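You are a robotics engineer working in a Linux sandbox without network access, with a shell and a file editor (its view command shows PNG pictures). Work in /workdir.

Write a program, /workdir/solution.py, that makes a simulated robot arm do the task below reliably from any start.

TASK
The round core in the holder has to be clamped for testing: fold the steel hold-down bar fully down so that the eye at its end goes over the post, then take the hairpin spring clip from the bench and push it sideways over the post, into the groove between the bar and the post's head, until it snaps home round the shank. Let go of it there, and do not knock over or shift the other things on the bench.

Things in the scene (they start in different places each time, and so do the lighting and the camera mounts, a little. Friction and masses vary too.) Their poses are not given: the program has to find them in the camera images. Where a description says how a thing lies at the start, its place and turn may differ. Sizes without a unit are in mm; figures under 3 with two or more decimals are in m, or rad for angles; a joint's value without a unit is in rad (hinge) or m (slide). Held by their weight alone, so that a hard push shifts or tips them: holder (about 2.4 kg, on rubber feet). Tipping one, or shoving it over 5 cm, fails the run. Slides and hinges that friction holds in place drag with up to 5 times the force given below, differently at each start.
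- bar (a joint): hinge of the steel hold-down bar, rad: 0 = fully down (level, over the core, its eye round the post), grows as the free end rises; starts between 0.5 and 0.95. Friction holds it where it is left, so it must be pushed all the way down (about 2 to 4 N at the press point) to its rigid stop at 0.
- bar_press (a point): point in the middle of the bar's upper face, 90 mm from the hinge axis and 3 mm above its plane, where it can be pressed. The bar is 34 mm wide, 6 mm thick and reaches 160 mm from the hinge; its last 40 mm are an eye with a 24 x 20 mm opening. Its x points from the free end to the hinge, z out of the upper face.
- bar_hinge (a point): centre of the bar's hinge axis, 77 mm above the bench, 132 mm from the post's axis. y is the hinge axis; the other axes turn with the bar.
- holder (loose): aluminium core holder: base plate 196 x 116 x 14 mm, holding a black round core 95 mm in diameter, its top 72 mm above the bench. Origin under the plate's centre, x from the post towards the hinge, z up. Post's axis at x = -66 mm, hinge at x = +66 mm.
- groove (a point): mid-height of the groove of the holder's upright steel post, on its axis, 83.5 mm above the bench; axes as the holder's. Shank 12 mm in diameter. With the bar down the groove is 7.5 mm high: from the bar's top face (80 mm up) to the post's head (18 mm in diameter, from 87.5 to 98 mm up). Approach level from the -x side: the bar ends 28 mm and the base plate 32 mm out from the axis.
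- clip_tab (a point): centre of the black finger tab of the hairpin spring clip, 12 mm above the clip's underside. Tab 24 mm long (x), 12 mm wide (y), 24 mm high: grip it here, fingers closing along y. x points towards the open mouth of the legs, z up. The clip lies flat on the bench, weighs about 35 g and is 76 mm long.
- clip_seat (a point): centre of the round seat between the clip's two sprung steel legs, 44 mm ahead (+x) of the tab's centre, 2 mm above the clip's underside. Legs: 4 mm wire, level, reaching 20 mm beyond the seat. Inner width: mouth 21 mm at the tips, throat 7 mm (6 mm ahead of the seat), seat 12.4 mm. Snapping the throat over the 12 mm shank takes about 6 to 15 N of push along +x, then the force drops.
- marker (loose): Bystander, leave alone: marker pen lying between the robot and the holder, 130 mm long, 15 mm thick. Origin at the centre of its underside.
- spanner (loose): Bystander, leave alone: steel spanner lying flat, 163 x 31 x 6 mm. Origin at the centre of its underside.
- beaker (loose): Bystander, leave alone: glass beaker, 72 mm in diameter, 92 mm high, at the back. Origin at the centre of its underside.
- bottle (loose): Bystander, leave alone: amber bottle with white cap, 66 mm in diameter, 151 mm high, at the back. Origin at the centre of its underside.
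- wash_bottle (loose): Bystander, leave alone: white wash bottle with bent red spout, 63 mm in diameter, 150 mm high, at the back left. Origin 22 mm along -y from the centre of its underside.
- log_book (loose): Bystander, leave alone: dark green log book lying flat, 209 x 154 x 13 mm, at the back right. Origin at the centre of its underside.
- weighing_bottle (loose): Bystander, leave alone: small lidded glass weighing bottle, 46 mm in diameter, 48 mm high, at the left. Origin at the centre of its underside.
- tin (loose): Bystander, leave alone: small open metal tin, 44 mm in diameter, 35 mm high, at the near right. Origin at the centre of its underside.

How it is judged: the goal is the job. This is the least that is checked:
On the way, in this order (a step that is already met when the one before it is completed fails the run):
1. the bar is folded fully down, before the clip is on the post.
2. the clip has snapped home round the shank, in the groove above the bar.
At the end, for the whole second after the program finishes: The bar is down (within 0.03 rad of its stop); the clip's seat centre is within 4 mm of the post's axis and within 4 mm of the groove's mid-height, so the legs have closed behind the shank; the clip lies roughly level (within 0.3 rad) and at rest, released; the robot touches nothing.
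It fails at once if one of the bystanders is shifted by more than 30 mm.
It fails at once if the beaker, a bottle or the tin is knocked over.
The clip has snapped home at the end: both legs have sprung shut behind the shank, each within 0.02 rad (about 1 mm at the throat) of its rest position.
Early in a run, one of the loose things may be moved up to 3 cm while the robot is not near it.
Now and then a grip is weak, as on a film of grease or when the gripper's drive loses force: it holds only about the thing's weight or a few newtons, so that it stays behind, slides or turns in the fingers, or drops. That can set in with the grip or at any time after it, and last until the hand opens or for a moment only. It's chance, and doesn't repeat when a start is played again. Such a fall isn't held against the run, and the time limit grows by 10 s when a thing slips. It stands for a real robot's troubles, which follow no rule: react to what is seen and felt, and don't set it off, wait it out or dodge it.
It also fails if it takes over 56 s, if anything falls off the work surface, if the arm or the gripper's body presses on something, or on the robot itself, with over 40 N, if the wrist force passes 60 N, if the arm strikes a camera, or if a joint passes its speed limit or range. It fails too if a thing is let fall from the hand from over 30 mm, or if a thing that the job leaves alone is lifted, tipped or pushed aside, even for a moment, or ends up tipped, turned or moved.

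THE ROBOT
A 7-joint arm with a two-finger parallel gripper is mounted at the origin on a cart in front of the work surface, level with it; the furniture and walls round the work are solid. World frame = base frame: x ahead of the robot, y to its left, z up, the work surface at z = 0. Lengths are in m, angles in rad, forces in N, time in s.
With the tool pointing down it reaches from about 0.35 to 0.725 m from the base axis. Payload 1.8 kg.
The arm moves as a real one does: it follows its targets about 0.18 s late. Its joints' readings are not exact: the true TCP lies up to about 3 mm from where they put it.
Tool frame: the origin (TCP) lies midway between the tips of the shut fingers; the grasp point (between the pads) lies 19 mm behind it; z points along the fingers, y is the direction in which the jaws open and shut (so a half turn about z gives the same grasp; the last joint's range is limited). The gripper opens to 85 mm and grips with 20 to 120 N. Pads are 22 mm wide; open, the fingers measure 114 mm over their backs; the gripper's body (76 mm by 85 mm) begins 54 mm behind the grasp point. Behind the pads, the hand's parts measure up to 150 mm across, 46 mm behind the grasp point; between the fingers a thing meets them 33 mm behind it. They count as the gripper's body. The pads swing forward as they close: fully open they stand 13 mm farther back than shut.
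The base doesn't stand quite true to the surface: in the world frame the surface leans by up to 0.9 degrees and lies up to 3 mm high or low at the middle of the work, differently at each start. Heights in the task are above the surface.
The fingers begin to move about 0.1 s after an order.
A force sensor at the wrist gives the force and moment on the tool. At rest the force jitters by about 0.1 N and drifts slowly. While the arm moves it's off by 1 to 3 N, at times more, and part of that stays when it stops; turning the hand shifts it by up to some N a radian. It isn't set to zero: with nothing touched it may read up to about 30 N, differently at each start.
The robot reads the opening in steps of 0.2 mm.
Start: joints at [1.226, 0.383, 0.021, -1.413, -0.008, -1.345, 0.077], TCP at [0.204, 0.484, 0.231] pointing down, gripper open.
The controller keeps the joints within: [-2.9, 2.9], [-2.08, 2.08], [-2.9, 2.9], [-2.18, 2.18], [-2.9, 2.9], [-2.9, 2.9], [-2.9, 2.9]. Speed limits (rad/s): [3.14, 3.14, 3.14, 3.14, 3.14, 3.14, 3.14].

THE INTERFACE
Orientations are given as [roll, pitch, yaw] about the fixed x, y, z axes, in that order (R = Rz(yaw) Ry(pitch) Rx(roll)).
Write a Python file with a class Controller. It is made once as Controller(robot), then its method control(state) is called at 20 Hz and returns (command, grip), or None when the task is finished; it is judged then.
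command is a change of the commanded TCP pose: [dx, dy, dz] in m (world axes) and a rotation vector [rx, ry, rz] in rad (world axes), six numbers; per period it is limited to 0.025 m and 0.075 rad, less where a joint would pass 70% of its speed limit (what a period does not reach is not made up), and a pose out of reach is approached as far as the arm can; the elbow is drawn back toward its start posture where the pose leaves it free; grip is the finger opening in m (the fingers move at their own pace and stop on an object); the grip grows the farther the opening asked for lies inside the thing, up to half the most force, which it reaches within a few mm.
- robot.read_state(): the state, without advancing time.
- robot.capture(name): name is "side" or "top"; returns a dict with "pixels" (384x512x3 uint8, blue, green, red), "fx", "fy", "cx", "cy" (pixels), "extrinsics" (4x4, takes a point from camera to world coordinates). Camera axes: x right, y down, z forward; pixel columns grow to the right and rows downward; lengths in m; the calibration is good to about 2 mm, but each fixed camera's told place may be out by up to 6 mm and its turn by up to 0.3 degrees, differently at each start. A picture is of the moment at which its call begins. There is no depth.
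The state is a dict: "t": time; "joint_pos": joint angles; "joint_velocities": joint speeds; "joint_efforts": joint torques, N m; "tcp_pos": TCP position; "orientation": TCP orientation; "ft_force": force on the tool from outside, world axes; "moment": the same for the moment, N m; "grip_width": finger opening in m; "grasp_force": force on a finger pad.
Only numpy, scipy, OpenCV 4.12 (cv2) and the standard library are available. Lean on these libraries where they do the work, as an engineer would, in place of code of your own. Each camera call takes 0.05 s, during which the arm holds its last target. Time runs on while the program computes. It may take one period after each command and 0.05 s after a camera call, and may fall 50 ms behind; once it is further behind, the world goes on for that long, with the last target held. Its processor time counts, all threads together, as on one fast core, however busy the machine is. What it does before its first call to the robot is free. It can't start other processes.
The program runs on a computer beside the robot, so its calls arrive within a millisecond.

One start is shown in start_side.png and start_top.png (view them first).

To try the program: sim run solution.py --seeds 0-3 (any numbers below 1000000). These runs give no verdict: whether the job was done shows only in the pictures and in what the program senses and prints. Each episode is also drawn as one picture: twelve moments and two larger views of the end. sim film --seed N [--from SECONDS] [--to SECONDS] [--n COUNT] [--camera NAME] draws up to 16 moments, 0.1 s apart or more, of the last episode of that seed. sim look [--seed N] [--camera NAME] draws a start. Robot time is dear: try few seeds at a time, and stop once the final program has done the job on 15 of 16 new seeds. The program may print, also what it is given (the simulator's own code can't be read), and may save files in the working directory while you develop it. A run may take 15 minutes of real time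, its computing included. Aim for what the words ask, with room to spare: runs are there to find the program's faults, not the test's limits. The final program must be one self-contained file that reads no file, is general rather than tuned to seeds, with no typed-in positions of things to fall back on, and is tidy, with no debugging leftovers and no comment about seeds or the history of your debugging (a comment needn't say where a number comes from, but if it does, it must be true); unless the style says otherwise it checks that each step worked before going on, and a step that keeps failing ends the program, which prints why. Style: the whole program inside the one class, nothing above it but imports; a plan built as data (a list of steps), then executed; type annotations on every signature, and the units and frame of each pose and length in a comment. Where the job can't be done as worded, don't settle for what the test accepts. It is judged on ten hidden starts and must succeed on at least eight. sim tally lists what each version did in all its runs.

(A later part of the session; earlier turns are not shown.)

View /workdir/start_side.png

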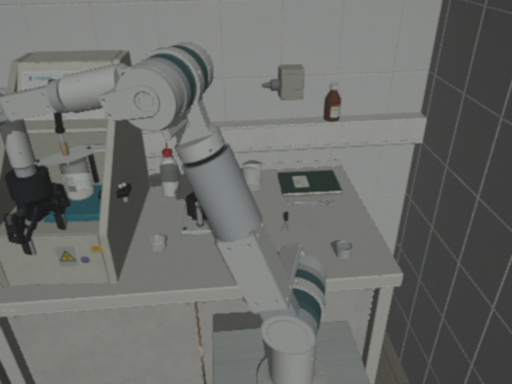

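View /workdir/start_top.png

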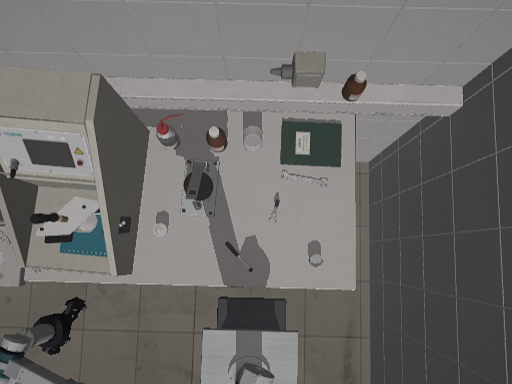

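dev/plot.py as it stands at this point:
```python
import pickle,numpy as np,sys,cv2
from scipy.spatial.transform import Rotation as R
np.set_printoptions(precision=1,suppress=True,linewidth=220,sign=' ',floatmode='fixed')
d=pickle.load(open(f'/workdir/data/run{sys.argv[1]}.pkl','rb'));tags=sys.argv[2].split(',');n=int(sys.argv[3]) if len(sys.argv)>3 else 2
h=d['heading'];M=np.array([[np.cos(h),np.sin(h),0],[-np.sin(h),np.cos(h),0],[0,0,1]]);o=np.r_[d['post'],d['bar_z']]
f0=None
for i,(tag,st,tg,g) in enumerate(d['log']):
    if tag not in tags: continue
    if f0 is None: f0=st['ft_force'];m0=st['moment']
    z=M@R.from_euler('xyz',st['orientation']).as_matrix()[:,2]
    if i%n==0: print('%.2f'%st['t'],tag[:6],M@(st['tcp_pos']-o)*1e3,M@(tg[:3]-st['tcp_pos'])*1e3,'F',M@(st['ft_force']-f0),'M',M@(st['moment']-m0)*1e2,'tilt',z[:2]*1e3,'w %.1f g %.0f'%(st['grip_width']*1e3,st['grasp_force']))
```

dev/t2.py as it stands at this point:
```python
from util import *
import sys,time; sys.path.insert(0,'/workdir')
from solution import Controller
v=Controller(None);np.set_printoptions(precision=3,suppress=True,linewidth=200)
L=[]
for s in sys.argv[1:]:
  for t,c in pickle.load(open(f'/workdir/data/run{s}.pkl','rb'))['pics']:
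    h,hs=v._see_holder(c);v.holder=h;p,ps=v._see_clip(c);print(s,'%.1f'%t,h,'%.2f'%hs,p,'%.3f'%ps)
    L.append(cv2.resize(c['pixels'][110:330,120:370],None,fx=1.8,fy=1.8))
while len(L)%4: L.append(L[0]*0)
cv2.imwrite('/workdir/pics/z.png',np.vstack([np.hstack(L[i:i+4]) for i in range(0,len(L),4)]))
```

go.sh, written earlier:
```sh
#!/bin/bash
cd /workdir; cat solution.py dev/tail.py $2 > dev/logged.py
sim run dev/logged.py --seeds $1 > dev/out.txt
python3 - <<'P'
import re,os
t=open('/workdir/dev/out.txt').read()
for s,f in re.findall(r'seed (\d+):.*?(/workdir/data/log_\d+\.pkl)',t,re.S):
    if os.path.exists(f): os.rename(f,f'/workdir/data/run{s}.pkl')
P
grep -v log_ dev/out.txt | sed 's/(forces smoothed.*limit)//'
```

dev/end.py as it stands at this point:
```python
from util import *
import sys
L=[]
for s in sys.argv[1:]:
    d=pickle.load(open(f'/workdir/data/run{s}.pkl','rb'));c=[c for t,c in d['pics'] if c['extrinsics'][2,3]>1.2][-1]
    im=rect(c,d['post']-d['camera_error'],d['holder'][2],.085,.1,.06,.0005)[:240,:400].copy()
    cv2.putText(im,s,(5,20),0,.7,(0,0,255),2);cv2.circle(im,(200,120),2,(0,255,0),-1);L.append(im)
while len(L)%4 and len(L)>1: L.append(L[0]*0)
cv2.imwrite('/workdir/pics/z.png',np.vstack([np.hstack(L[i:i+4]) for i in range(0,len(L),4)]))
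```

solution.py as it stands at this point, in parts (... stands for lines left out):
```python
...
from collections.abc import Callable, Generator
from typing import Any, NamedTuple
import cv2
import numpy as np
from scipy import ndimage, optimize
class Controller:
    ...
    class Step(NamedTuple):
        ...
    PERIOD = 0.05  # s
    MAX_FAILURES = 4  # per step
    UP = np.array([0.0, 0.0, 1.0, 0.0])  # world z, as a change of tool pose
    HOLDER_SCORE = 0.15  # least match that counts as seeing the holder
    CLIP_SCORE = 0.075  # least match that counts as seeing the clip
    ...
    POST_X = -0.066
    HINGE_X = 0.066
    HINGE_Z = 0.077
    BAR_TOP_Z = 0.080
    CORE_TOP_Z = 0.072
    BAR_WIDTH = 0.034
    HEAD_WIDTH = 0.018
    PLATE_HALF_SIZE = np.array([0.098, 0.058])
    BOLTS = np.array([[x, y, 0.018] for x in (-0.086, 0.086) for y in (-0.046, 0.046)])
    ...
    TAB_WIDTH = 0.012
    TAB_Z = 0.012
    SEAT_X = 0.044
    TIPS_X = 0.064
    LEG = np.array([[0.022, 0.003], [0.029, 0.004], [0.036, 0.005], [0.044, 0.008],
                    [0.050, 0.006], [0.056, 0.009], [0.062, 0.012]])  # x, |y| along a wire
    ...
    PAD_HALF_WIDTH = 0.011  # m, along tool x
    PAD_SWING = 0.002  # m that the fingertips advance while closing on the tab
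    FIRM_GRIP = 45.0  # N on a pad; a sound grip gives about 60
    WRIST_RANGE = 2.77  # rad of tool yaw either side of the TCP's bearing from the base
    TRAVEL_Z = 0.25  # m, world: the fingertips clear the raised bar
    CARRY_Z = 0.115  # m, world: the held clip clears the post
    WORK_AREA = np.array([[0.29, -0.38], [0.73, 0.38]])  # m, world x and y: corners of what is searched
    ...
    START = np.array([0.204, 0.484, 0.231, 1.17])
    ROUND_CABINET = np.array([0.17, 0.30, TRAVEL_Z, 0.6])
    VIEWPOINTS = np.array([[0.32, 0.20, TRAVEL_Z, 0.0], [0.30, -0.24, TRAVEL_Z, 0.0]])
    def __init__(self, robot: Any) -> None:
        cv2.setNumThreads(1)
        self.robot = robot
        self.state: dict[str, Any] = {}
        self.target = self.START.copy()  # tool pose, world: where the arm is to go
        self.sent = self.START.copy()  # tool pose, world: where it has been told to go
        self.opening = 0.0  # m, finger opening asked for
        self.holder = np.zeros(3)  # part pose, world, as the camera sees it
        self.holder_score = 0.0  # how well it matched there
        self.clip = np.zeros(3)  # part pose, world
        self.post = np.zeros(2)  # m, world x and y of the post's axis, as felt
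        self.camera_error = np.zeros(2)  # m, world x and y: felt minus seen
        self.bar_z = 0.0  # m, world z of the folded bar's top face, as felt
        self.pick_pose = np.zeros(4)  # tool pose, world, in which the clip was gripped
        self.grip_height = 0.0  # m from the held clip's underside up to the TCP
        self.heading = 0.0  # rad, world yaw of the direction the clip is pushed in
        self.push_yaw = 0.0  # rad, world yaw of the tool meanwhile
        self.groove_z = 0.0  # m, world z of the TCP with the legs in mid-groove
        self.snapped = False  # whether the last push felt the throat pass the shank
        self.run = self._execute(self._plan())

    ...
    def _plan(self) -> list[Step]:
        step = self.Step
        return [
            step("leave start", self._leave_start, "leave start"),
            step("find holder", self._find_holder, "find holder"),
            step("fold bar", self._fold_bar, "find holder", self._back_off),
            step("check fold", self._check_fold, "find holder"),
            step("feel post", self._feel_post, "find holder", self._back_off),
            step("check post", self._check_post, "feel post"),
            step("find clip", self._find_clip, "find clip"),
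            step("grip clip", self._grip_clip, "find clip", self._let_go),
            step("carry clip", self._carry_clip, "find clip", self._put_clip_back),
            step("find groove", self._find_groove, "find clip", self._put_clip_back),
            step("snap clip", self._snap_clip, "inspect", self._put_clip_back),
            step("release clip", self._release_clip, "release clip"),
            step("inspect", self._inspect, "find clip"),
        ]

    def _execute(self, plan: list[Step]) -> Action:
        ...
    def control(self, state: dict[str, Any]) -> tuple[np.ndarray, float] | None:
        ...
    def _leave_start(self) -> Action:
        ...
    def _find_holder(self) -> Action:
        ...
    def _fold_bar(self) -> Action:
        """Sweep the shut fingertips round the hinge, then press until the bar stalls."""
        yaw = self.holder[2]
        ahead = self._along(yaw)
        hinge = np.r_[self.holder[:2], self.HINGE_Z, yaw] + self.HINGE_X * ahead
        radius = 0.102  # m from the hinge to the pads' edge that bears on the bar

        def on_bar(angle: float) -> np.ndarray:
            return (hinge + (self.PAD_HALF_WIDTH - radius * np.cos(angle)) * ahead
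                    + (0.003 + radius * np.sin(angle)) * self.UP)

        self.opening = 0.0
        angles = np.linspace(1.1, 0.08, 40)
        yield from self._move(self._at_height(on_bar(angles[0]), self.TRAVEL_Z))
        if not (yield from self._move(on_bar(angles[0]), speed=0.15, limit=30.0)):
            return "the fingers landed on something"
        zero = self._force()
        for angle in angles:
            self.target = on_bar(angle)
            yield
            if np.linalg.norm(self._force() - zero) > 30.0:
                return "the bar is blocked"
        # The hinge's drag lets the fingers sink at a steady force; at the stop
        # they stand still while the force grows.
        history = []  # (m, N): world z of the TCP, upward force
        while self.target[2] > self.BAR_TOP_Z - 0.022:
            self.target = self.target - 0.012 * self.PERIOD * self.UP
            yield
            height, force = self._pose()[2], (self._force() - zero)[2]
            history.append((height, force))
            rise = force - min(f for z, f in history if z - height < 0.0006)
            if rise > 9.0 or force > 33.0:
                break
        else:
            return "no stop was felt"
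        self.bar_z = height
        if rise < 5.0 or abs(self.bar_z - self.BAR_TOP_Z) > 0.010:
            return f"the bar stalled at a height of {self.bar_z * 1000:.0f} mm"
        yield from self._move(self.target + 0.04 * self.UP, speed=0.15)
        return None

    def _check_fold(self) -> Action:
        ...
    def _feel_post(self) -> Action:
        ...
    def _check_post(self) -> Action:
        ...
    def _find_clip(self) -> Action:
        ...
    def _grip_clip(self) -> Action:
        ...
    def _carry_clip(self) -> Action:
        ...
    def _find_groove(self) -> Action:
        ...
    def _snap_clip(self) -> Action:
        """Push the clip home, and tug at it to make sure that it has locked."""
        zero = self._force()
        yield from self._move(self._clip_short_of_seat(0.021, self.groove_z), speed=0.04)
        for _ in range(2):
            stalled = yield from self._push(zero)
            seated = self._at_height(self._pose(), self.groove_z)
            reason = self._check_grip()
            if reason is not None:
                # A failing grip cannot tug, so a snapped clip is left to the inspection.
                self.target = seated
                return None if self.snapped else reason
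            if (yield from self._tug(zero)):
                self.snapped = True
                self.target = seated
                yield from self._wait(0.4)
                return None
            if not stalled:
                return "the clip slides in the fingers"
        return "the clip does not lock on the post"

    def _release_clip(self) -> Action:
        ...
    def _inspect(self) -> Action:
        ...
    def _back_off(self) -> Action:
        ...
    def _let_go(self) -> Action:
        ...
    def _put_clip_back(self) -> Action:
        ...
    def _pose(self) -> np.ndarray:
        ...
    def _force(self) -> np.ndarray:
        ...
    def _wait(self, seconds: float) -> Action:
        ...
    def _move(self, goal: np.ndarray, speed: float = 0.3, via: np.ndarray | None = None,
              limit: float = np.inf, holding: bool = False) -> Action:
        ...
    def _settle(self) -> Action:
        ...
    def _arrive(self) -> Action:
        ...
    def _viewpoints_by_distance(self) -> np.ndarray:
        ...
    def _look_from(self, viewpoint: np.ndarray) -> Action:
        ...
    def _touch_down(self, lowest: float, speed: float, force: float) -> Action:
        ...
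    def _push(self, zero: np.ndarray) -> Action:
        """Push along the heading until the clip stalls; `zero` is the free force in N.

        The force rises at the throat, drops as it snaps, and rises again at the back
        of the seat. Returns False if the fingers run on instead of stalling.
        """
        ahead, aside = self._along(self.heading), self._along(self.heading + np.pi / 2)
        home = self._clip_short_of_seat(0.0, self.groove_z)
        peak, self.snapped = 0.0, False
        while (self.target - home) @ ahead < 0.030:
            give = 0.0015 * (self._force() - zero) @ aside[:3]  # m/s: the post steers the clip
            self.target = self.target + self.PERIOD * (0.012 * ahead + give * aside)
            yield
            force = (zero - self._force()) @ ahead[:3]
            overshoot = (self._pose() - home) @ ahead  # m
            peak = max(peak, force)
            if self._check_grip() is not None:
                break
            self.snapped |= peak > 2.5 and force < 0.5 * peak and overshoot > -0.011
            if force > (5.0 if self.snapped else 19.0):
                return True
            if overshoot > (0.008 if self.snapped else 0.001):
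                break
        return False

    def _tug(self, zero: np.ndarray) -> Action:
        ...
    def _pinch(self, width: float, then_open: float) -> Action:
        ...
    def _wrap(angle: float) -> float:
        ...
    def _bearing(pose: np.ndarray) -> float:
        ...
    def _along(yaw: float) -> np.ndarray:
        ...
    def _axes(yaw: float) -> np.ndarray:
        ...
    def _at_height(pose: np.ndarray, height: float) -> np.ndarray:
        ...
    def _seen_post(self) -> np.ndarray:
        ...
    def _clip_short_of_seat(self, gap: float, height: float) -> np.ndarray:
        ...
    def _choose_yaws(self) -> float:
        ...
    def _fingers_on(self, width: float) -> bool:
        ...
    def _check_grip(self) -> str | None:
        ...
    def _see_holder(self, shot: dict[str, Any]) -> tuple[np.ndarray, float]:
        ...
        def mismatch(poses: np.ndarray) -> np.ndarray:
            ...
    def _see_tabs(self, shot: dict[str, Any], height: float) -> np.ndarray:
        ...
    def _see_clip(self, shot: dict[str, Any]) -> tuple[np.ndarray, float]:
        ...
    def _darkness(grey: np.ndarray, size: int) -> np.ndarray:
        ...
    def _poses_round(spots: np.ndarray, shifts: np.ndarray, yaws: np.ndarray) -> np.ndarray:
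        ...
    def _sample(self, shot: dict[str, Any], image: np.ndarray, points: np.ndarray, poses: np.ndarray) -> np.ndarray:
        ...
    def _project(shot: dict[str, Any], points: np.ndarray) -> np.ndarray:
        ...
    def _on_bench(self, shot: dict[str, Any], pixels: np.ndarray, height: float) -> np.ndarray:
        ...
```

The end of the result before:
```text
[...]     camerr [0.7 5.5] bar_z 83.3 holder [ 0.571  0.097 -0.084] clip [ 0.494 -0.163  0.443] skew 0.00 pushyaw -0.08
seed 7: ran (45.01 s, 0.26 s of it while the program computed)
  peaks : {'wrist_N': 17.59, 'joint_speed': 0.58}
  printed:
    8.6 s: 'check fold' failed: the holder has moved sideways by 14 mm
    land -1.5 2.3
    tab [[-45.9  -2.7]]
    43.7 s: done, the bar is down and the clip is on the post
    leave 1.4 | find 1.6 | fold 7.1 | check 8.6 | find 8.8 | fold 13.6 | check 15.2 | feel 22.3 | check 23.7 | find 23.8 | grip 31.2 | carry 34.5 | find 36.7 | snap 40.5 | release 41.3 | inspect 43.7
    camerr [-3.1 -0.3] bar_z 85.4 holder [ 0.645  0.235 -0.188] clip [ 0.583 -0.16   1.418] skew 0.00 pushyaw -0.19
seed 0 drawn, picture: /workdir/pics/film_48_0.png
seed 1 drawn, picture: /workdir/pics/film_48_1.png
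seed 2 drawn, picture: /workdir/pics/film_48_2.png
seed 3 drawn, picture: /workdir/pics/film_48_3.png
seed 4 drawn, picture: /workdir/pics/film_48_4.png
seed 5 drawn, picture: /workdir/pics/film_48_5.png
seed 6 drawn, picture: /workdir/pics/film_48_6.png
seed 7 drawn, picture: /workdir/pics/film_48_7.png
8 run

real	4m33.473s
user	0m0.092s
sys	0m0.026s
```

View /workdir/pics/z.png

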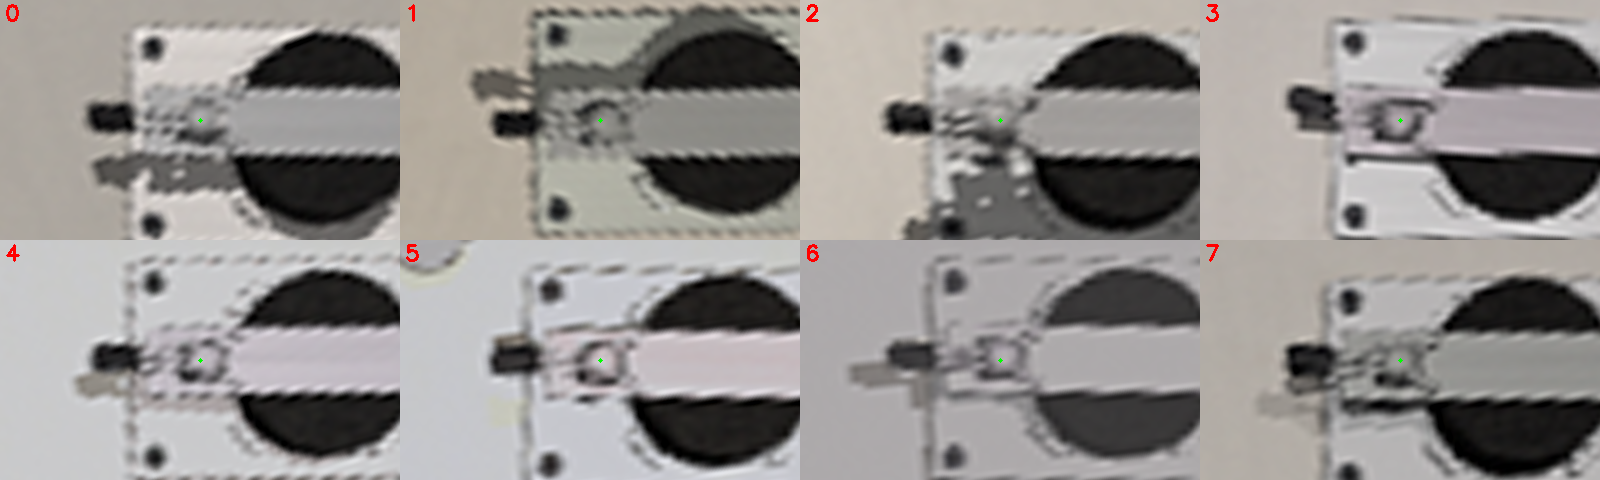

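```bash
cd /workdir; python3 dev/plot.py 2 "fold bar" 4 | head -30; cat > dev/sum.py <<'E'
import pickle,numpy as np,sys,cv2
np.set_printoptions(precision=1,suppress=True)
ims=[]
for s in sys.argv[1:]:
    d=pickle.load(open(f'/workdir/data/run{s}.pkl','rb'));L=d['log']
    h=d['heading'];M=np.array([[np.cos(h),np.sin(h),0],[-np.sin(h),np.cos(h),0],[0,0,1]]);o=np.r_[d['post'],d['groove_z']]
    idx=[i for i,l in enumerate(L) if l[0]=='snap clip']
    if not idx: continue
    k=max([0]+[j for j in range(1,len(idx)) if idx[j]-idx[j-1]>1]);idx=idx[k:]
    F=np.array([M@(L[i][1]['ft_force']-L[idx[0]][1]['ft_force']) for i in idx]);P=np.array([M@(L[i][1]['tcp_pos']-o) for i in idx])*1e3
    q=np.array([l[1]['joint_pos'] for l in L])
    print(s,'end P',P[-1],'F',F[-1],'q7 %.2f q4 %.2f'%(abs(q[:,6]).max(),abs(q[:,3]).max()))
    im=np.full((240,400,3),255,np.uint8)
    for f in range(-4,13,2): cv2.line(im,(0,170-f*13),(400,170-f*13),(220,220,220) if f else (0,0,0),1)
    for x in range(-70,-35,5): cv2.line(im,((x+72)*11,0),((x+72)*11,240),(220,220,220),1)
    for j,c,sg in((1,(0,160,0),1),(2,(255,0,0),1),(0,(0,0,255),-1)):
        cv2.polylines(im,[np.c_[(P[:,0]+72)*11,170-sg*F[:,j]*13].astype(np.int32)],False,c,1,cv2.LINE_AA)
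    cv2.putText(im,s,(5,20),0,.7,(0,0,0),2);ims.append(im)
while len(ims)%4: ims.append(ims[0]*0)
cv2.imwrite('/workdir/pics/z.png',np.vstack([np.hstack(ims[i:i+4]) for i in range(0,len(ims),4)]))
E
python3 dev/sum.py 0 1 2 3 4 5 6 7
```

View /workdir/pics/z.png

```text
1.88 fold b [-212.4  -53.8  168.3] [ 8.1  0.6 -0.2] F [-0.3 -0.1  0.0] M [ 0.4  1.6  0.4] tilt [-0.8  0.8] w 0.0 g 0
2.08 fold b [-202.8  -53.7  168.5] [52.5  4.8 -0.5] F [-0.4 -0.1 -0.5] M [-2.0  4.8 -0.8] tilt [-2.3 -3.5] w 0.0 g 0
2.27 fold b [-155.0  -47.4  168.9] [87.8  5.1 -0.8] F [-0.0 -0.3  0.3] M [-0.7  2.0 -0.5] tilt [-3.1 -2.8] w 0.0 g 0
2.48 fold b [-75.1 -41.8 169.6] [94.3  6.5 -1.5] F [-1.2 -0.9  0.2] M [ 1.4 -0.6  0.9] tilt [-0.8 -5.7] w 0.0 g 0
2.67 fold b [ 11.1 -34.2 169.1] [71.7  3.9 -1.0] F [-0.8  0.2 -0.6] M [ 1.7 -7.3 -0.2] tilt [ 3.8 -3.9] w 0.0 g 0
2.88 fold b [ 76.9 -33.1 167.3] [23.3  4.2 -1.1] F [-0.1  0.6 -0.4] M [ 3.8 -9.6 -0.0] tilt [ 1.2 -2.6] w 0.0 g 0
3.08 fold b [ 99.4 -32.8 163.2] [  0.8   3.9 -29.3] F [-0.4 -0.5  0.0] M [-0.8 -3.8  0.7] tilt [-0.4 -2.6] w 0.0 g 0
3.27 fold b [102.6 -28.3 138.3] [ -2.4  -0.6 -42.4] F [-0.4  0.0 -0.4] M [ 1.1 -2.7 -0.1] tilt [ 5.2  3.5] w 0.0 g 0
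3.48 fold b [100.5 -24.3 103.0] [ -2.7  -4.6 -15.3] F [-1.2  0.3 -0.8] M [ 3.8 -0.7 -0.4] tilt [ 1.6  5.7] w 0.0 g 0
3.67 fold b [ 98.4 -27.8  87.1] [-9.7 -0.9 -4.9] F [-0.2 -0.9 -0.0] M [ 1.1 -5.1 -0.1] tilt [-1.8 -0.9] w 0.0 g 0
3.88 fold b [ 90.5 -29.3  81.5] [-10.3   0.7  -5.8] F [-0.5  0.3  0.6] M [ 2.5 -3.7  1.6] tilt [-1.6 -0.8] w 0.0 g 0
4.08 fold b [ 82.0 -29.5  76.2] [-9.5  0.9 -7.9] F [ 0.3 -0.0 -0.0] M [-0.5 -3.0  1.4] tilt [-0.3 -0.0] w 0.0 g 0
4.28 fold b [ 73.9 -29.0  69.2] [-8.3  0.5 -9.0] F [-0.1  0.2  0.4] M [ 0.9 -3.5  1.7] tilt [ 0.1  0.0] w 0.0 g 0
4.47 fold b [ 67.8 -29.0  61.9] [ -8.3   0.6 -10.4] F [ 0.5  0.8  4.3] M [ 16.5 -19.3  -1.1] tilt [ 3.2 -0.8] w 0.0 g 2
4.67 fold b [ 63.5 -28.8  56.8] [ -9.1   0.5 -14.8] F [ 0.1  0.3  9.8] M [18.7 -7.3 -0.3] tilt [ 10.0   1.4] w -0.0 g 4
4.88 fold b [ 55.8 -28.7  47.2] [ -5.4   0.4 -15.0] F [-0.3  0.3  9.1] M [ 18.9   9.3   1.1] tilt [ 2.5  0.8] w -0.0 g 4
5.08 fold b [ 49.7 -28.3  36.9] [ -2.5  -0.0 -14.9] F [-2.9 -0.3  9.0] M [  3.5  52.2   4.1] tilt [-2.5  1.2] w -0.0 g 3
5.28 fold b [ 45.4 -28.0  27.8] [ -0.1  -0.3 -16.3] F [-4.2 -1.0  9.4] M [-9.7 77.5  4.8] tilt [-3.8  2.0] w -0.0 g 3
5.47 fold b [ 42.4 -27.7  18.5] [  2.4  -0.6 -13.5] F [-5.4 -2.2  8.8] M [-26.7  97.6   6.4] tilt [-4.0  1.5] w -0.0 g 3
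5.67 fold b [ 40.6 -27.5  11.3] [ 4.2 -0.8 -8.7] F [-5.9 -2.4  8.2] M [-35.8 109.0   7.0] tilt [-6.2  0.6] w -0.0 g 3
5.88 fold b [ 40.1 -27.4   8.2] [ 4.7 -0.9 -8.0] F [-6.2 -2.7  8.4] M [-39.0 114.3   6.2] tilt [-7.1  0.7] w -0.0 g 3
6.08 fold b [ 40.0 -27.2   5.6] [ 4.8 -1.0 -7.8] F [-6.2 -2.3  8.3] M [-33.2 112.4   7.6] tilt [-7.3  0.8] w -0.0 g 3
6.28 fold b [ 39.7 -27.2   3.1] [ 5.1 -1.1 -7.7] F [-6.4 -2.8  7.8] M [-36.5 115.5   8.3] tilt [-8.1  0.9] w -0.0 g 3
6.47 fold b [ 39.5 -27.1   0.6] [ 5.3 -1.1 -7.5] F [-6.8 -2.3  7.9] M [-38.9 120.8   7.1] tilt [-8.7  1.0] w -0.0 g 4
6.67 fold b [ 39.5 -27.0  -1.9] [ 5.2 -1.2 -7.5] F [-6.7 -2.4  7.5] M [-36.6 115.8   7.4] tilt [-8.5  1.1] w -0.0 g 4
6.88 fold b [ 39.5 -27.0  -4.3] [ 5.3 -1.3 -7.5] F [-6.5 -2.5  8.1] M [-37.4 117.2   6.7] tilt [-8.7  1.2] w -0.0 g 4
7.08 fold b [ 39.4 -26.9  -6.8] [ 5.4 -1.3 -7.4] F [-6.7 -2.3  7.7] M [-36.0 117.1   6.6] tilt [-9.0  1.1] w -0.0 g 4
7.28 fold b [ 39.5 -26.9  -7.1] [ 5.3 -1.4 -9.5] F [-9.5 -3.6 16.3] M [-47.8 167.6   9.2] tilt [-8.1  1.4] w -0.0 g 8
7.47 fold b [ 39.5 -26.8  -7.3] [ 5.2 -1.4 20.3] F [-11.0  -4.0  19.9] M [-53.7 193.5   9.8] tilt [-7.7  1.3] w -0.0 g 10
9.38 fold b [-211.6  -53.6  169.1] [15.3  2.5 -1.0] F [-0.5  0.2  0.1] M [ 1.6 -1.7  1.1] tilt [-0.3  0.7] w 0.0 g 0
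0 end P [-47.9   0.4   1.4] F [1.1 0.9 0.6] q7 2.49 q4 1.78
1 end P [-43.6  -0.4   0.8] F [ 0.8 -0.3  0.1] q7 2.65 q4 1.88
2 end P [-43.3  -0.1   1. ] F [1.  0.7 0.1] q7 2.49 q4 1.81
3 end P [-43.3  -0.1   0.8] F [1.3 0.7 0.5] q7 2.69 q4 2.04
4 end P [-43.7   0.2   1.1] F [0.7 0.6 0.7] q7 2.50 q4 1.79
5 end P [-45.2   0.9   1.1] F [1.1 1.3 0.3] q7 2.38 q4 1.78
6 end P [-44.7   0.1   0.8] F [1.3 1.2 0.2] q7 2.31 q4 1.89
7 end P [-46.2   0.4   1.4] F [1.5 0.4 0.4] q7 2.41 q4 1.78
```

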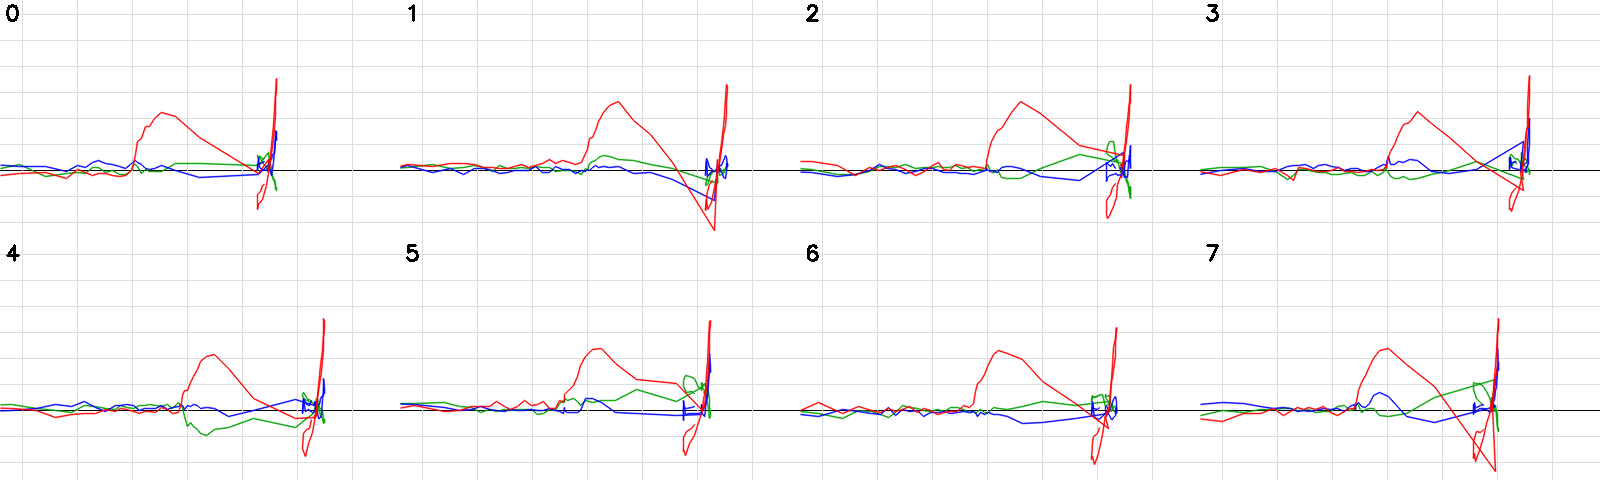

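```bash
cd /workdir; python3 - <<'E'
s=open('solution.py').read()
def sub(a,b):
    global s
    assert a in s,a
    s=s.replace(a,b)
sub("        peak, self.snapped = 0.0, False\n","        peak, dropped = 0.0, False\n")
sub("            self.snapped |= peak > 2.5 and force < 0.5 * peak and overshoot > -0.011\n","            if peak > 2.5 and force < 0.5 * peak and overshoot > -0.011:\n                dropped = self.snapped = True\n")
sub("5.0 if self.snapped","5.0 if dropped");sub("0.008 if self.snapped","0.008 if dropped")
sub('''        zero = self._force()
        yield from self._move(self._clip_short_of_seat(0.021''','''        zero, self.snapped = self._force(), False
        yield from self._move(self._clip_short_of_seat(0.021''')
sub("whether the last push felt the throat pass the shank","whether the throat was felt to pass the shank")
open('solution.py','w').write(s)
E
cat > dev/inject.py <<'E'
_C2=Controller
class Controller(_C2):
    inj=None
    def control(s,st):
        r=super().control(st)
        if r is None: return r
        if s.inj is None and s.tag in('carry clip','find groove'):
            k={57:0,60:1,54:2,62:3}.get(int(round(s.holder[0]*100)),1)
            dist=np.linalg.norm(st['tcp_pos'][:2]-s._clip_short_of_seat(.038,0)[:2])
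            if [dist<.2,dist<.1,st['tcp_pos'][2]>.09,s.tag=='find groove'][k]: s.inj=st['t']; print('inject',k,st['t'])
        if s.inj is not None and st['t']<s.inj+.3: return r[0],0.0135
        return r
E
dev/go.sh 1,9,3,4 dev/inject.py; python3 dev/t2.py 1 9 3 4 | tail -30
```

```text
seed 1: ran (70.96 s, 0.26 s of it while the program computed)
  peaks : {'wrist_N': 21.41, 'joint_speed': 0.6}
  printed:
    inject 0 26.3083
    26.5 s: 'carry clip' failed: the grip is down to 0 N
    36.8 s: 'carry clip' failed: the grip is down to 12 N
    49.3 s: 'find groove' failed: the legs did not bear on the bar
    leave 1.4 | find 1.6 | fold 6.8 | check 8.3 | feel 15.4 | check 16.9 | find 17.0 | grip 24.6 | carry 26.5 | undo 30.2 | find 31.5 | grip 36.0 | carry 36.8 | undo 39.1 | find 40.4 | grip 45.0 | carry 47.4 | find 49.3 | undo 53.3 | find 54.6 | grip 59.1
    camerr [ 7.4 -6. ] bar_z 80.8 holder [0.567 0.057 0.308] clip [ 0.461 -0.158  1.373] skew 0.00 pushyaw 0.31
    land 0.9 2.4
    tab [[-42.2  -1.9]]
    69.6 s: done, the bar is down and the clip is on the post
    leave 1.4 | find 1.6 | fold 6.8 | check 8.3 | feel 15.4 | check 16.9 | find 17.0 | grip 24.6 | carry 26.5 | undo 30.2 | find 31.5 | grip 36.0 | carry 36.8 | undo 39.1 | find 40.4 | grip 45.0 | carry 47.4 | find 49.3 | undo 53.3 | find 54.6 | grip 59.1 | carry 61.5 | find 63.4 | snap 67.2 | release 68.1 | inspect 69.6
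    camerr [ 7.4 -6. ] bar_z 80.8 holder [0.567 0.057 0.308] clip [ 0.461 -0.158  1.373] skew 0.00 pushyaw 0.31
seed 9: ran (48.26 s, 0.11 s of it while the program computed)
  peaks : {'wrist_N': 33.14, 'joint_speed': 0.41}
  printed:
    inject 1 24.0
    24.1 s: 'carry clip' failed: the grip is down to 0 N
    33.0 s: 'grip clip' failed: the hand struck something
    37.4 s: 'grip clip' failed: the hand struck something
    41.8 s: 'grip clip' failed: the hand struck something
    46.1 s: 'grip clip' failed: the hand struck something
    Giving up: 'grip clip' failed 4 times: the hand struck something
    leave 1.4 | find 1.6 | fold 7.1 | check 8.6 | feel 15.6 | check 16.9 | find 17.0 | grip 21.9 | carry 24.1 | undo 28.4 | find 30.2 | grip 33.0 | undo 33.9 | find 35.0 | grip 37.4 | undo 38.3 | find 39.5 | grip 41.8 | undo 42.6 | find 43.8 | grip 46.1 | undo 47.0
    camerr [-4.3  0.2] bar_z 79.2 holder [0.597 0.124 0.185] clip [ 0.472  0.082 -1.102] skew 0.00 pushyaw 0.19
seed 3: ran (45.65 s)
  peaks : {'wrist_N': 25.03, 'joint_speed': 0.55}
  printed:
    inject 2 22.9
    23.1 s: 'carry clip' failed: the grip is down to 0 N
    land 0.7 2.4
    tab [[-44.4  -2.1]]
    44.3 s: done, the bar is down and the clip is on the post
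    leave 1.4 | find 1.6 | fold 7.0 | check 8.3 | feel 15.2 | check 16.4 | find 16.6 | grip 22.1 | carry 23.1 | undo 25.4 | find 26.7 | grip 31.4 | carry 36.2 | find 37.8 | snap 41.7 | release 42.5 | inspect 44.3
    camerr [0.1 7.5] bar_z 77.4 holder [0.538 0.097 0.059] clip [ 0.477 -0.308  2.573] skew -0.18 pushyaw 3.02
seed 4: stopped at 56.00 s: out of time (56.0 s, 0.06 s of it while the program computed)
  peaks : {'wrist_N': 18.68, 'joint_speed': 0.48}
  printed:
    inject 3 25.5583
    25.7 s: 'find groove' failed: the grip is down to 0 N
    38.5 s: 'grip clip' failed: the fingers are 24.9 mm apart, not on the tab's sides
    45.0 s: 'grip clip' failed: the fingers are 24.9 mm apart, not on the tab's sides
    51.4 s: 'grip clip' failed: the fingers are 24.9 mm apart, not on the tab's sides
seed 1 drawn, picture: /workdir/pics/film_52_1.png
seed 3 drawn, picture: /workdir/pics/film_52_3.png
seed 4 drawn, picture: /workdir/pics/film_52_4.png
seed 9 drawn, picture: /workdir/pics/film_52_9.png
4 run
1 1.6 [0.569 0.057 0.307] 0.50 [ 0.472 -0.273  2.168] 0.197
1 8.3 [0.567 0.057 0.304] 0.50 [ 0.463 -0.292  2.168] 0.187
1 16.9 [0.568 0.056 0.317] 0.50 [ 0.463 -0.292  2.168] 0.185
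1 17.0 [0.568 0.057 0.304] 0.50 [ 0.463 -0.292  2.168] 0.184
1 31.5 [0.567 0.057 0.304] 0.50 [ 0.447 -0.149  1.358] 0.187
1 40.4 [0.567 0.057 0.304] 0.50 [ 0.452 -0.151  1.373] 0.154
1 54.6 [0.567 0.057 0.308] 0.50 [ 0.454 -0.152  1.373] 0.187
1 69.6 [0.567 0.056 0.317] 0.50 [0.467 0.023 0.398] 0.090
9 1.6 [0.596 0.124 0.186] 0.51 [ 0.558 -0.1   -2.092] 0.208
9 8.6 [0.596 0.124 0.19 ] 0.51 [ 0.544 -0.08  -2.107] 0.178
9 16.9 [0.597 0.124 0.185] 0.51 [ 0.544 -0.08  -2.107] 0.180
9 17.0 [0.597 0.124 0.185] 0.51 [ 0.544 -0.08  -2.107] 0.179
9 30.2 [0.597 0.124 0.185] 0.51 [ 0.476  0.082 -1.102] 0.116
9 35.0 [0.597 0.124 0.186] 0.51 [ 0.476  0.082 -1.102] 0.115
9 39.5 [0.597 0.124 0.185] 0.51 [ 0.476  0.081 -1.102] 0.117
9 43.8 [0.597 0.124 0.185] 0.51 [ 0.476  0.082 -1.102] 0.115
3 1.6 [0.538 0.097 0.059] 0.51 [ 0.456 -0.322  2.228] 0.197
3 8.3 [0.538 0.097 0.059] 0.51 [ 0.435 -0.322  2.198] 0.218
3 16.4 [0.538 0.097 0.059] 0.51 [ 0.435 -0.322  2.198] 0.225
3 16.6 [0.538 0.097 0.059] 0.51 [ 0.435 -0.322  2.198] 0.220
3 26.7 [0.538 0.097 0.059] 0.51 [ 0.477 -0.315  2.573] 0.220
3 44.3 [0.538 0.097 0.059] 0.51 [ 0.43   0.102 -0.097] 0.083
4 1.6 [ 0.621  0.05  -0.306] 0.49 [ 0.562 -0.056 -1.312] 0.173
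4 8.4 [ 0.621  0.049 -0.307] 0.49 [ 0.553 -0.039 -1.312] 0.186
4 17.1 [ 0.62   0.05  -0.307] 0.49 [ 0.553 -0.039 -1.312] 0.180
4 17.2 [ 0.62   0.05  -0.307] 0.49 [ 0.553 -0.039 -1.312] 0.187
4 34.4 [ 0.621  0.049 -0.307] 0.49 [ 0.523  0.087 -0.367] 0.098
```

View /workdir/pics/film_52_4.png

View /workdir/pics/film_52_9.png

```bash
cd /workdir; python3 dev/plot.py 1 "carry clip,find groove" 6 | sed -n 6,30p;  python3 dev/plot.py 9 "grip clip" 3 | sed -n 44,54p; python3 dev/plot.py 9 "undo" 3 | head -12
```

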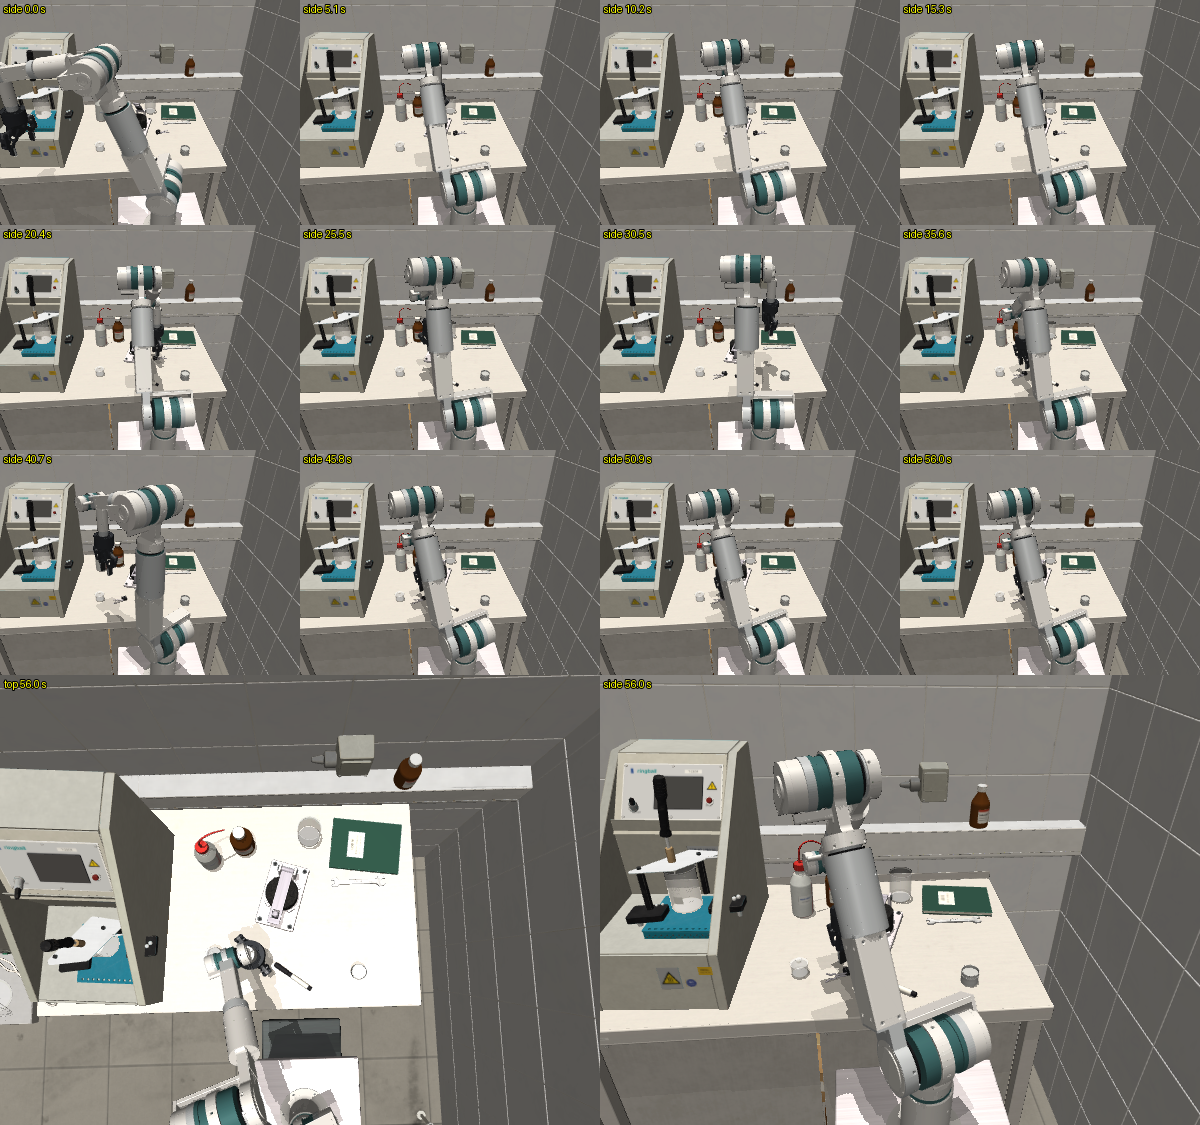

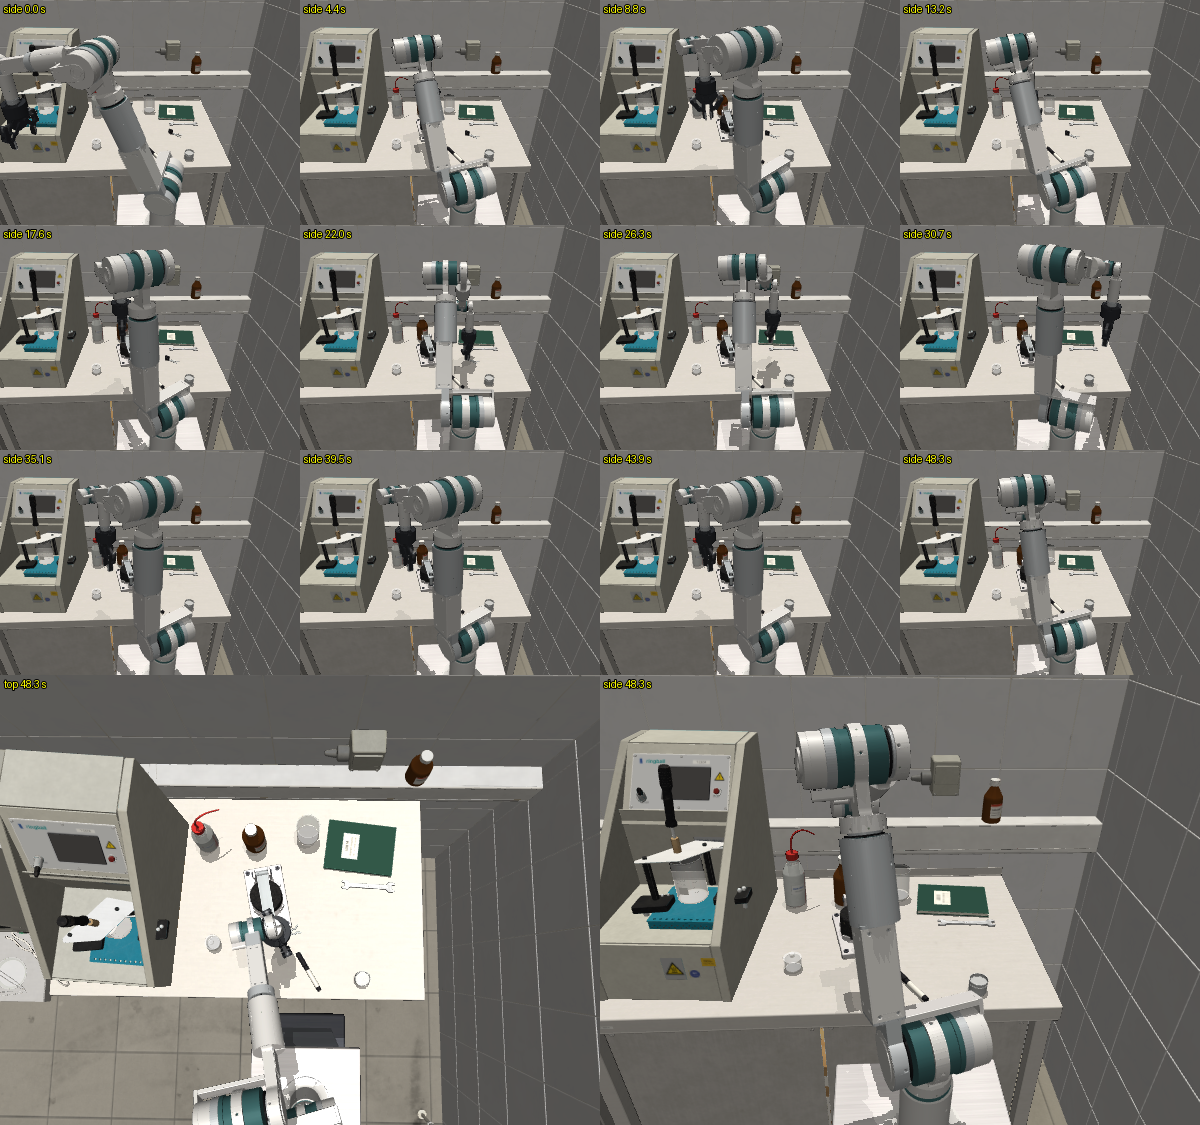

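```text
26.16 carry  [-120.3 -224.6   36.4] [ 4.9 47.2 -2.2] F [-0.2 -1.7 -0.8] M [-4.1  3.1 -4.5] tilt [ 6.4 -4.0] w 10.7 g 62
36.11 carry  [-111.1 -160.1  -75.4] [  0.1   0.2  18.5] F [-0.8 -1.1 -1.0] M [-1.0  3.6 -8.2] tilt [-0.7  1.0] w 10.7 g 62
36.41 carry  [-110.9 -159.7  -39.3] [-0.1 -0.2 44.9] F [-0.2 -2.1 -0.6] M [-2.2  4.9 -7.2] tilt [-1.0  2.6] w 10.7 g 62
36.71 carry  [-110.5 -160.1   18.3] [-0.4  1.0 15.9] F [-0.3 -1.2  0.5] M [-1.2  3.5 -8.1] tilt [ 1.3  1.2] w 10.7 g 62
44.96 carry  [-106.4 -163.9  -75.9] [-0.5  0.7  1.0] F [-0.5 -1.0 -0.2] M [-2.2  2.9 -5.6] tilt [ 1.3 -0.9] w 10.7 g 62
45.26 carry  [-107.2 -163.1  -64.2] [ 0.3 -0.2 37.6] F [-0.4 -0.5 -0.9] M [-2.7  2.7 -8.2] tilt [-1.8  2.1] w 10.7 g 62
45.56 carry  [-106.5 -163.2   -8.5] [-0.4  0.0 37.4] F [-0.4 -1.5  0.3] M [-0.8  4.5 -8.4] tilt [ 0.1  2.0] w 10.7 g 62
45.86 carry  [-106.6 -163.2   31.4] [  1.5  12.1   2.9] F [-0.8 -1.2  0.2] M [-2.7  3.2 -8.0] tilt [ 1.0 -0.0] w 10.7 g 62
46.16 carry  [ -99.9 -141.5   36.4] [ 2.4 40.0 -2.2] F [-0.5 -1.2  0.2] M [-2.7  5.3 -9.5] tilt [ 6.3 -4.8] w 10.7 g 62
46.46 carry  [-91.5 -86.4  36.6] [ 3.1 44.7 -2.4] F [-1.7 -0.3  0.0] M [  0.7   5.5 -10.7] tilt [ 5.1 -2.3] w 10.7 g 62
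46.76 carry  [-82.2 -26.2  36.5] [-0.3 23.8 -2.3] F [-1.7 -1.1 -0.7] M [ 13.4   4.0 -13.1] tilt [ 5.1  3.2] w 10.7 g 62
47.06 carry  [-78.7   0.7  36.6] [-3.3  0.2 -2.4] F [-1.6 -0.2  0.1] M [  5.8   3.6 -11.6] tilt [ 4.3  0.9] w 11.9 g 5
47.36 find g [-81.0   1.2  35.1] [-1.0 -0.3 -2.4] F [-1.7 -0.8 -0.1] M [  4.3   5.1 -13.5] tilt [ 1.2  0.1] w 10.4 g 65
47.66 find g [-81.1  -0.0  26.0] [ -0.9   0.9 -18.6] F [-1.7 -1.1  0.5] M [  2.2   6.7 -12.1] tilt [ 4.3 -1.5] w 10.4 g 65
47.96 find g [-78.4  -2.7  13.6] [-3.5  3.6 -6.7] F [-5.2  0.2 19.9] M [ 28.6 -36.5  -3.9] tilt [11.2 -7.1] w 10.4 g 68
48.26 find g [-76.5  -3.1  11.0] [-5.5  3.9 -7.1] F [-4.0 -0.4 16.4] M [ 17.4 -48.8  -7.3] tilt [17.4 -8.0] w 10.4 g 67
48.56 find g [-76.0  -3.1   7.9] [-6.0  4.0 -7.0] F [-2.5 -0.7 15.0] M [  9.6 -68.1 -10.2] tilt [18.5 -7.9] w 10.4 g 68
48.86 find g [-75.9  -3.5   5.4] [-6.1  4.4 -7.5] F [-3.2 -0.5 17.0] M [ 13.0 -58.8 -10.2] tilt [18.8 -8.9] w 10.4 g 68
49.16 find g [-75.6  -4.1   2.9] [-6.3  5.0 -8.0] F [-3.5 -0.8 19.1] M [ 13.3 -55.2 -10.0] tilt [ 19.7 -10.0] w 10.4 g 69
59.11 carry  [-104.9 -165.1  -75.9] [-0.4  0.5  5.0] F [-0.7 -1.1 -0.2] M [-1.8  3.3 -7.4] tilt [ 1.0 -0.3] w 10.7 g 62
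59.41 carry  [-105.5 -164.6  -57.1] [ 0.2 -0.1 41.6] F [-1.1 -1.7 -0.6] M [-1.8  3.1 -7.8] tilt [-1.7  2.0] w 10.7 g 62
59.71 carry  [-104.8 -164.7    1.4] [-0.5  0.1 31.5] F [-0.4 -0.1  0.7] M [-3.7  3.4 -7.5] tilt [ 0.5  1.8] w 10.7 g 62
60.01 carry  [-105.2 -163.5   32.7] [  2.5  17.3   1.5] F [-1.2 -1.1 -0.6] M [-2.9  8.1 -7.7] tilt [-0.1 -0.3] w 10.7 g 62
60.31 carry  [ -97.4 -135.1   36.5] [ 2.3 42.5 -2.2] F [-0.5 -2.5 -0.7] M [-3.1  4.9 -9.8] tilt [ 6.3 -4.6] w 10.7 g 62
60.61 carry  [-89.6 -77.1  36.6] [ 2.9 43.2 -2.4] F [-2.0 -1.6  0.2] M [  0.9   5.5 -11.4] tilt [ 3.5 -1.2] w 10.7 g 62
31.95 grip c [-59.9 -18.8  53.8] [-0.1 -0.3 -8.4] F [ 0.6  0.2  0.7] M [ 0.6 -1.9  4.9] tilt [ 1.3 -0.8] w 40.0 g 0
32.10 grip c [-59.0 -20.2  49.7] [ -1.0   1.0 -12.5] F [ 0.6  0.7  0.2] M [ 1.5 -0.5  4.4] tilt [ 0.5 -0.7] w 40.0 g 0
32.25 grip c [-58.3 -20.5  42.3] [ -1.7   1.4 -14.7] F [ 0.5  0.4  0.5] M [ 1.1 -0.7  4.3] tilt [ 2.4 -0.0] w 40.0 g 0
32.40 grip c [-59.2 -20.3  32.7] [ -0.8   1.1 -15.7] F [-0.2  0.1  0.7] M [ 0.4 -3.7  3.9] tilt [ 0.4 -0.1] w 40.0 g 0
32.55 grip c [-59.5 -19.8  22.2] [ -0.5   0.7 -16.3] F [ 0.1  0.6  0.8] M [ 1.9 -2.4  3.2] tilt [ 0.0 -0.0] w 40.0 g 0
32.70 grip c [-59.6 -19.6  11.2] [ -0.4   0.5 -16.5] F [ 0.6  0.7  0.2] M [ 1.4 -3.8  4.0] tilt [-0.1 -0.1] w 40.0 g 0
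32.85 grip c [-59.7 -19.5   0.0] [ -0.3   0.4 -15.9] F [ 1.5  0.3  0.4] M [ 1.1 -2.7  3.8] tilt [-0.2 -0.1] w 40.0 g 0
35.21 grip c [-185.6  124.2  172.3] [ 2.8 -4.9 -1.7] F [-0.2  0.3  0.7] M [-0.5 -2.3  3.5] tilt [ 2.5  1.2] w 40.0 g 0
35.36 grip c [-186.0  123.0  171.5] [ 25.0 -28.2  -5.7] F [-0.1  1.4  1.1] M [ 7.0  1.0  3.3] tilt [-0.4  3.0] w 40.0 g 0
35.51 grip c [-172.4  105.6  167.5] [ 42.9 -46.4 -20.6] F [-0.6  0.5  0.3] M [ 3.4  0.7  4.2] tilt [-3.8  0.5] w 40.0 g 0
35.66 grip c [-144.9   75.8  154.8] [ 48.3 -53.8 -42.7] F [ 0.4  1.7  1.4] M [ 2.7 -1.5  3.6] tilt [-2.7 -0.2] w 40.0 g 0
24.25 undo [-60.8 -61.1  38.2] [  2.4 -11.7  -2.2] F [-0.4  0.6 -0.7] M [  1.8  10.1   0.2] tilt [ 2.0  2.4] w 13.4 g 0
24.40 undo [-59.0 -70.6  38.9] [ 0.9 -3.5 -3.1] F [ 1.7 -0.1  0.1] M [ 1.4 -4.6 -0.0] tilt [ 6.5 -2.3] w 13.4 g 0
24.55 undo [-59.8 -74.9  37.8] [ 2.8 -5.1 -2.0] F [ 0.4  0.4 -0.7] M [ 3.7  4.0 -0.2] tilt [ 0.7  1.1] w 0.0 g 0
24.70 undo [-55.7 -72.3  36.9] [  0.8 -17.8  -1.2] F [ 1.2  0.8  0.6] M [ 4.4 -3.6  0.5] tilt [ 3.9  4.2] w 0.0 g 0
24.85 undo [-54.6 -83.0  36.6] [  2.2 -20.1  -0.9] F [ 2.1  0.7 -0.2] M [-0.6  0.0 -0.7] tilt [ 2.4  1.9] w 0.0 g 0
25.00 undo [-52.9 -94.8  36.5] [  3.5 -23.5  -0.7] F [ 1.0  0.2  0.5] M [-0.3 -0.3  1.1] tilt [ 0.2  2.2] w 0.0 g 0
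25.15 undo [ -49.9 -108.6   36.4] [  3.8 -26.1  -0.7] F [ 1.6  0.9  0.9] M [ 0.2  2.0 -1.4] tilt [ 0.2  2.4] w 0.0 g 0
25.30 undo [ -46.7 -124.4   36.4] [  3.9 -26.9  -0.6] F [ 0.7  0.3  0.4] M [-1.4  4.7 -2.4] tilt [ 0.1  2.5] w 0.0 g 0
25.45 undo [ -43.4 -140.8   36.3] [  3.6 -26.2  -0.5] F [ 1.1  0.5  2.2] M [ 1.4  4.4 -5.3] tilt [ 0.0  2.6] w 0.0 g 0
25.60 undo [ -40.2 -156.9   36.2] [  3.2 -24.0  -0.5] F [ 0.3 -0.2  1.1] M [ 2.2  5.7 -5.2] tilt [ 0.1  2.9] w 0.0 g 0
25.75 undo [ -37.6 -172.7   36.2] [  2.8 -19.4  -0.4] F [ 0.6  0.2 -0.0] M [ 2.7  5.9 -6.5] tilt [ 0.1  2.7] w 0.0 g 0
25.90 undo [ -34.7 -183.7   36.1] [  1.3 -15.8  -0.3] F [ 1.3  1.2  0.5] M [ 4.5  8.5 -8.8] tilt [ 0.2  3.5] w 0.0 g 0
```

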